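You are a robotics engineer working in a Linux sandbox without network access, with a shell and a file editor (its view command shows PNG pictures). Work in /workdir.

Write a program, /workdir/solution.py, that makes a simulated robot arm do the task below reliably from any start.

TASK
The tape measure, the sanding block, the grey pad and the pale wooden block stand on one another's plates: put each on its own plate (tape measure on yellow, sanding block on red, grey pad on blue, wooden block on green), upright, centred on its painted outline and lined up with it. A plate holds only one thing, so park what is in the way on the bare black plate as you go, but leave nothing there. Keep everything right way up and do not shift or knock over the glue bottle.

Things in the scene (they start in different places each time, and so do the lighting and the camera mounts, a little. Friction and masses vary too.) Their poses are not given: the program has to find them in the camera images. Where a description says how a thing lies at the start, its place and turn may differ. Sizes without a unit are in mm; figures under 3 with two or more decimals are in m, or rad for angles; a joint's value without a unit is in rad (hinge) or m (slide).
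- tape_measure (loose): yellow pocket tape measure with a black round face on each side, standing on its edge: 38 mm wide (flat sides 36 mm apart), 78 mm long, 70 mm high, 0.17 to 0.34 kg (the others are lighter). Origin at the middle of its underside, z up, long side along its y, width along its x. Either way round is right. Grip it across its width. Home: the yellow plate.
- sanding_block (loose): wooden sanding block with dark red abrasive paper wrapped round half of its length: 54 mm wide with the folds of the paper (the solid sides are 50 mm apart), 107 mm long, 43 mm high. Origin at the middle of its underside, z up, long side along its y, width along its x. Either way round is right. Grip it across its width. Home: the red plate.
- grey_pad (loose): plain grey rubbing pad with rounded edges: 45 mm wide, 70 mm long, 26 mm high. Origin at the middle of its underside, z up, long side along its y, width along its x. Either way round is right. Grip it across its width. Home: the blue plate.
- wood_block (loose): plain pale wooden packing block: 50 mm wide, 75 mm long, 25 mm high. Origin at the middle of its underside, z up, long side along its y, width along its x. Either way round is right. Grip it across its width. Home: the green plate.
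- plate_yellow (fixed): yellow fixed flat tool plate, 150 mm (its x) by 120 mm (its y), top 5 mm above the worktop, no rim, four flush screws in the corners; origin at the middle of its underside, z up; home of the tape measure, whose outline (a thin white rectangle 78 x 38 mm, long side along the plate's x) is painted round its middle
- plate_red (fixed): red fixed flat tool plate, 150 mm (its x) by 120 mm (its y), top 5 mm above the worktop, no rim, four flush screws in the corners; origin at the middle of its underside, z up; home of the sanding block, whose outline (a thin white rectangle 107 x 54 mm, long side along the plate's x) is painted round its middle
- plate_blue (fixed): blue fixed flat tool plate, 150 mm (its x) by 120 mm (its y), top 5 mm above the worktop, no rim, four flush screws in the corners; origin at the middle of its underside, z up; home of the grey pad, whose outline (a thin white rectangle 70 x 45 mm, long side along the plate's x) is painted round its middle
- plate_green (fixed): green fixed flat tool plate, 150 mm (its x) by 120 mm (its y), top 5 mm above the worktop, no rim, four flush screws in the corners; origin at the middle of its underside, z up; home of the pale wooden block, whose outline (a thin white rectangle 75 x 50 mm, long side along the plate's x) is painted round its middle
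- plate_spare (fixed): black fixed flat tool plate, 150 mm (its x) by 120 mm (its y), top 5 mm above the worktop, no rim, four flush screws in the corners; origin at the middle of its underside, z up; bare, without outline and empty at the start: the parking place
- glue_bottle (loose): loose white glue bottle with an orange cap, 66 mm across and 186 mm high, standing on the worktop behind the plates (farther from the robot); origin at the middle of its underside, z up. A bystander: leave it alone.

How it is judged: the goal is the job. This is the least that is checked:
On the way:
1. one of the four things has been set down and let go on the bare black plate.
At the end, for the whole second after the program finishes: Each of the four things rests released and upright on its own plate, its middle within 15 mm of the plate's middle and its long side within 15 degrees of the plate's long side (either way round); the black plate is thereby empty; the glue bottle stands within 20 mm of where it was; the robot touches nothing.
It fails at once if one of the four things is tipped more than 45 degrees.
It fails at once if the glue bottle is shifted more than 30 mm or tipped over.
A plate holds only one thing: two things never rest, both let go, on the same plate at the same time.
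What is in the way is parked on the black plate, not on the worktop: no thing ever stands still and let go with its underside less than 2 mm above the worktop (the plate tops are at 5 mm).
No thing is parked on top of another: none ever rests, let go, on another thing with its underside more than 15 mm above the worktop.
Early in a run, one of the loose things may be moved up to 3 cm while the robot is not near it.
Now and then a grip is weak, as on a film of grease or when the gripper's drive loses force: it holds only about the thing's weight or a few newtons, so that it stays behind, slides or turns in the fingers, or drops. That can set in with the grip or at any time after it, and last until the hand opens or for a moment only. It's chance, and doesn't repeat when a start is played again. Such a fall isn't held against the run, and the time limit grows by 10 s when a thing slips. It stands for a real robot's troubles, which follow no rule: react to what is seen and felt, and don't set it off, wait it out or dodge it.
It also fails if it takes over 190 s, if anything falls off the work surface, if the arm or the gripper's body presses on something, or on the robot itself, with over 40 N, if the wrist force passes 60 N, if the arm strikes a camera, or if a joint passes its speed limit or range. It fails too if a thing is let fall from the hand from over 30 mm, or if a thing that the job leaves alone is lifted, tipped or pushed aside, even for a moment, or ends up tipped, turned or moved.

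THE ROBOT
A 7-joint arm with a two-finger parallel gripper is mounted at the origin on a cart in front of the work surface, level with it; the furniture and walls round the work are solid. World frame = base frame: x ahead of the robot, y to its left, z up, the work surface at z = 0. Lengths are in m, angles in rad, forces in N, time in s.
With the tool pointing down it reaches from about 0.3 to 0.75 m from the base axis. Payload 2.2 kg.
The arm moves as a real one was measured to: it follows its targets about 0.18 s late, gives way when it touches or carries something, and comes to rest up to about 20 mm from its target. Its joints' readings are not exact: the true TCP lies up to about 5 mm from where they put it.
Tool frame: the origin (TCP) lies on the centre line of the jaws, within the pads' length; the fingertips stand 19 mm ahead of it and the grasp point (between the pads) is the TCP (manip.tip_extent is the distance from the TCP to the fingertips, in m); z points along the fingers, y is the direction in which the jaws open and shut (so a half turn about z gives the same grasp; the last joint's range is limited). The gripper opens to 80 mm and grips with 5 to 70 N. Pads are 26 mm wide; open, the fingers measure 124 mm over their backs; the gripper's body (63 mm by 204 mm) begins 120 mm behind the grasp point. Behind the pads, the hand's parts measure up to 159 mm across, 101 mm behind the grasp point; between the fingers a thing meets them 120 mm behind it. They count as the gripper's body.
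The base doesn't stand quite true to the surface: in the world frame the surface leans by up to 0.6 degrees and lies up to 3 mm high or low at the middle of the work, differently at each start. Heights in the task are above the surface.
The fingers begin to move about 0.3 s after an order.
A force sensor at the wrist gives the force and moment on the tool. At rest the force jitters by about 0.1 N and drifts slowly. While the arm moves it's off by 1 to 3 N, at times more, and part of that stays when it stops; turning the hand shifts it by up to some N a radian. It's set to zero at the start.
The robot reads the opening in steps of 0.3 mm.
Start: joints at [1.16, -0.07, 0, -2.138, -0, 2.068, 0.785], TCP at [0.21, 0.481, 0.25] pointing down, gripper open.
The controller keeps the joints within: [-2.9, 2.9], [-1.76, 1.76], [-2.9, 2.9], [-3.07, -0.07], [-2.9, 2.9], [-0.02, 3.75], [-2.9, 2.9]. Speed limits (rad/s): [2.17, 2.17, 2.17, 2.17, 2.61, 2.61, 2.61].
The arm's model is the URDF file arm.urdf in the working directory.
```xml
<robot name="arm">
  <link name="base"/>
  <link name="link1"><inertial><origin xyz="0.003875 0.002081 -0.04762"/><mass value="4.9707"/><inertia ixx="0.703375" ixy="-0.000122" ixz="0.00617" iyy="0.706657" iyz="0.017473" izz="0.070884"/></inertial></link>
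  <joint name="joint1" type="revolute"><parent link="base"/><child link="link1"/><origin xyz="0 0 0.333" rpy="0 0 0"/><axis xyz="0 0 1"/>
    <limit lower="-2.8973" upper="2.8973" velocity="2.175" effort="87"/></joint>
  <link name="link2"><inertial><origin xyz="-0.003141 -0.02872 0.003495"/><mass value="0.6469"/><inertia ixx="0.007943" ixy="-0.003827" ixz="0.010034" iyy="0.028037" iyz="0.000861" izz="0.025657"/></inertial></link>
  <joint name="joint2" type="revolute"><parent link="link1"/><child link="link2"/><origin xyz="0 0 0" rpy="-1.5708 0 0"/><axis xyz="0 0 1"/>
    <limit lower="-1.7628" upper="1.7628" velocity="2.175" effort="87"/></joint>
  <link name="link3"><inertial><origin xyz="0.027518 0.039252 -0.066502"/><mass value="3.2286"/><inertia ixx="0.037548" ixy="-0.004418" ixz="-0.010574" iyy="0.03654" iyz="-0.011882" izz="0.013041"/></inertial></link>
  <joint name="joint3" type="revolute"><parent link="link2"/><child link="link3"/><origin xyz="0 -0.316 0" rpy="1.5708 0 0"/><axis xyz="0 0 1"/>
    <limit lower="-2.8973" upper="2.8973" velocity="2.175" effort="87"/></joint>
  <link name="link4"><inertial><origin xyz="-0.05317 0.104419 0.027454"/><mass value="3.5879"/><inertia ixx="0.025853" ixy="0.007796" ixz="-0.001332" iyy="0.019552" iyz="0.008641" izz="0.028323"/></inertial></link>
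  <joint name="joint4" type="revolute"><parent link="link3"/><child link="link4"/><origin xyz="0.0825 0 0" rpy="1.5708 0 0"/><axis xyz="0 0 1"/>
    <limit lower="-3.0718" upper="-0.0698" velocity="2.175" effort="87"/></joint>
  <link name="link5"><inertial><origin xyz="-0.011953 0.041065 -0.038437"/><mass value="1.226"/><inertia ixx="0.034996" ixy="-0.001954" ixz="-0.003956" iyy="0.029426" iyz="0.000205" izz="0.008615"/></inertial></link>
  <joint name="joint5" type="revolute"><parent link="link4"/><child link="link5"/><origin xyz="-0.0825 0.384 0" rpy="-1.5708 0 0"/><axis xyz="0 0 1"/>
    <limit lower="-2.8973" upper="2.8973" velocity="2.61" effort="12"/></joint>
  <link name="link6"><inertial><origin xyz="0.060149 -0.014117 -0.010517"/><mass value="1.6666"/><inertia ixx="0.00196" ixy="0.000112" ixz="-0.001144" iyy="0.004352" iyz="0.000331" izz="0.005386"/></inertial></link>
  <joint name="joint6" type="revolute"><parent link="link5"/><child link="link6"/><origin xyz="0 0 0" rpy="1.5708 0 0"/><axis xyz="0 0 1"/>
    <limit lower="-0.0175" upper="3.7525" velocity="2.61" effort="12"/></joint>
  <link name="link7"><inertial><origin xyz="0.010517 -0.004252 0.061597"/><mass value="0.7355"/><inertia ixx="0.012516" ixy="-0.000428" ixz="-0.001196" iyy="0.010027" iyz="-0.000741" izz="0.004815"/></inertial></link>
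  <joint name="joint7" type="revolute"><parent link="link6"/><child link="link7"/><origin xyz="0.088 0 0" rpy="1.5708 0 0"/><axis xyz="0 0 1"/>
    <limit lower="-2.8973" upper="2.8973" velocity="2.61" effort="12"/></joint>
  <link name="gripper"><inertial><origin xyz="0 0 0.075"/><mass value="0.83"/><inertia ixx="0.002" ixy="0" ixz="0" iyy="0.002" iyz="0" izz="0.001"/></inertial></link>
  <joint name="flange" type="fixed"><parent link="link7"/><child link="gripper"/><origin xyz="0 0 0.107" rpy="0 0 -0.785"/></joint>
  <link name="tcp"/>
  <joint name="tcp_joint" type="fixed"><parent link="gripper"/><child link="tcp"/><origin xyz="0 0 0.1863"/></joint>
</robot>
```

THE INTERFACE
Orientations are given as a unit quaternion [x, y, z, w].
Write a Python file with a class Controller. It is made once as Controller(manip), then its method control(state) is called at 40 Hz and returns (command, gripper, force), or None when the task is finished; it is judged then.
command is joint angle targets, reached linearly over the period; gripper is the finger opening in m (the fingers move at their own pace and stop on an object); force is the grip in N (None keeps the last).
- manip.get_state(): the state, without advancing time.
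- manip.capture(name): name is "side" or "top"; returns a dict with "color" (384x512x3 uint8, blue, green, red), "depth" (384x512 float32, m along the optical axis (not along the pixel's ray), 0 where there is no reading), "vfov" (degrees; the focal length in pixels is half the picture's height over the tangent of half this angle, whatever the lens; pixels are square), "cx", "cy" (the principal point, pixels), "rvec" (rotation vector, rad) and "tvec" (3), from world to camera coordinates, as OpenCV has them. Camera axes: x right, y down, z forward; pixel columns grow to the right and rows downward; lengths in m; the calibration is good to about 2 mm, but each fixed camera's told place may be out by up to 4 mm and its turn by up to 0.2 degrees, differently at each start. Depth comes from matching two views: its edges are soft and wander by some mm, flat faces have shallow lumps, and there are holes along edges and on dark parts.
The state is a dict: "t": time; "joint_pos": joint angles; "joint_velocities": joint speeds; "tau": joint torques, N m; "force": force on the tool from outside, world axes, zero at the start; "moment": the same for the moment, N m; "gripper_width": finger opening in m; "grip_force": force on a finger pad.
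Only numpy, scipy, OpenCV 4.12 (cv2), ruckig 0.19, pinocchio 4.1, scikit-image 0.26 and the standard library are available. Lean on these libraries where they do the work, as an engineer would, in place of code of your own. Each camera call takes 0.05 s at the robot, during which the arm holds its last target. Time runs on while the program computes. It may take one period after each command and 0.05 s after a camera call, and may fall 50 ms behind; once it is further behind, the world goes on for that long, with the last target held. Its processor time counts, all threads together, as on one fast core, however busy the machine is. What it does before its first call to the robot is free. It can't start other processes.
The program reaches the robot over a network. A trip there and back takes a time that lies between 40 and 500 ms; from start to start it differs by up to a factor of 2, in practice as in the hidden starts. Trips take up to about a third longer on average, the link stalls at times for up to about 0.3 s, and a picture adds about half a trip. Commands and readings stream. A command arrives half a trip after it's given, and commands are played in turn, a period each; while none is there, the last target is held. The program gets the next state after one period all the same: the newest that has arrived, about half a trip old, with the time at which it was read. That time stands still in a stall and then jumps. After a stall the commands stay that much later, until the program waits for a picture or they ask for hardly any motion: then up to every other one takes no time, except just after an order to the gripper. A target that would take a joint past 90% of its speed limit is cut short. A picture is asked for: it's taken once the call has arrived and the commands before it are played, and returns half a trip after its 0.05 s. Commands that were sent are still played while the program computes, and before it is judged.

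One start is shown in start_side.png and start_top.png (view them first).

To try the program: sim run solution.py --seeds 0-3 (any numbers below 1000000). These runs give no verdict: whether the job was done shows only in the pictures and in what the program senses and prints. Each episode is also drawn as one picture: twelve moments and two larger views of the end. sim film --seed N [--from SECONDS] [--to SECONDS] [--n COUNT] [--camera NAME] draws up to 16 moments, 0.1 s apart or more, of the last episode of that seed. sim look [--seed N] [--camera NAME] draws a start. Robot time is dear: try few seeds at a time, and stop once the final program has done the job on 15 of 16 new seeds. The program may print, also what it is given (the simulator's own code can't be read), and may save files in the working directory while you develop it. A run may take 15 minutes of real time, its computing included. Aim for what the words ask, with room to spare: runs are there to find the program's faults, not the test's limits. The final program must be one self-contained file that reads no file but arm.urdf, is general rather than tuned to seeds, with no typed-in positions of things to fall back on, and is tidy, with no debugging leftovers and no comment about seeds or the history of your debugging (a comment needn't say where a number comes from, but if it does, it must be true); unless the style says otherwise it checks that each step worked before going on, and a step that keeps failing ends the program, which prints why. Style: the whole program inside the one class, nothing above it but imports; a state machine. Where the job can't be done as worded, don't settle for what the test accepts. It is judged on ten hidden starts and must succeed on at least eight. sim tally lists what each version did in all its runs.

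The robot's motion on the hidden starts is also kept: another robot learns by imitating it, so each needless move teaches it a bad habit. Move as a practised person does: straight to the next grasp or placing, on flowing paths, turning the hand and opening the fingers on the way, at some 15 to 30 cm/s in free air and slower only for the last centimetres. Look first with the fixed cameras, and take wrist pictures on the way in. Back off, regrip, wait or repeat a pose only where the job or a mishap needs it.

View /workdir/start_side.png

View /workdir/start_top.png

```bash
cd /workdir; ls -la; sim --help; sim run --help; sim look --help; sim film --help; nproc; python3 -V
```

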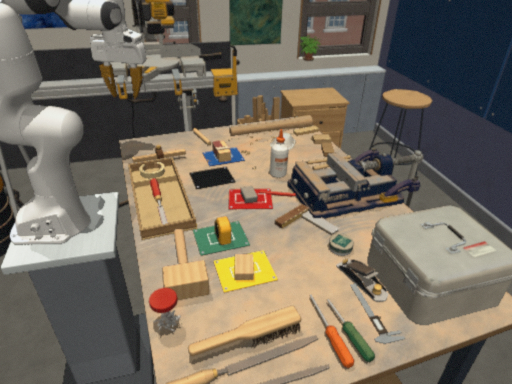

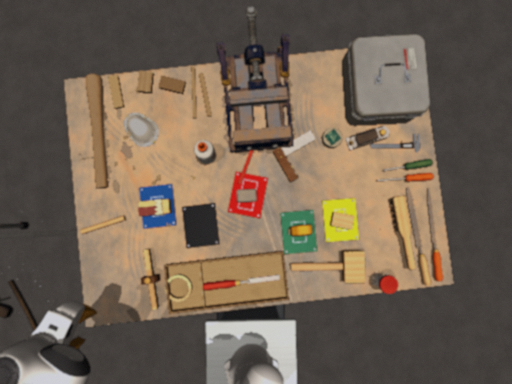

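```text
total 592
drwxr-xr-x  3 agent agent   4096 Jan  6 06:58 .
drwxr-xr-x 23 root  root    4096 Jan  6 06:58 ..
-rw-r--r--  1 agent agent   3568 Jan  1  1970 arm.urdf
drwxr-xr-x  2 agent agent   4096 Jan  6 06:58 pics
-rw-r--r--  1 agent agent 320997 Jan  1  1970 start_side.png
-rw-r--r--  1 agent agent 264880 Jan  1  1970 start_top.png
usage: sim [-h] {run,look,film,tally} ...

positional arguments:
  {run,look,film,tally}

options:
  -h, --help            show this help message and exit
usage: sim run [-h] [--seeds SEEDS] [--film] program

positional arguments:
  program

options:
  -h, --help     show this help message and exit
  --seeds SEEDS
  --film
usage: sim look [-h] [--seed SEED] [--camera CAMERA]

options:
  -h, --help       show this help message and exit
  --seed SEED
  --camera CAMERA
usage: sim film [-h] [--seed SEED] [--from START] [--to STOP] [--n N]
                [--camera CAMERA]

options:
  -h, --help       show this help message and exit
  --seed SEED
  --from START
  --to STOP
  --n N
  --camera CAMERA
4
Python 3.13.15
```

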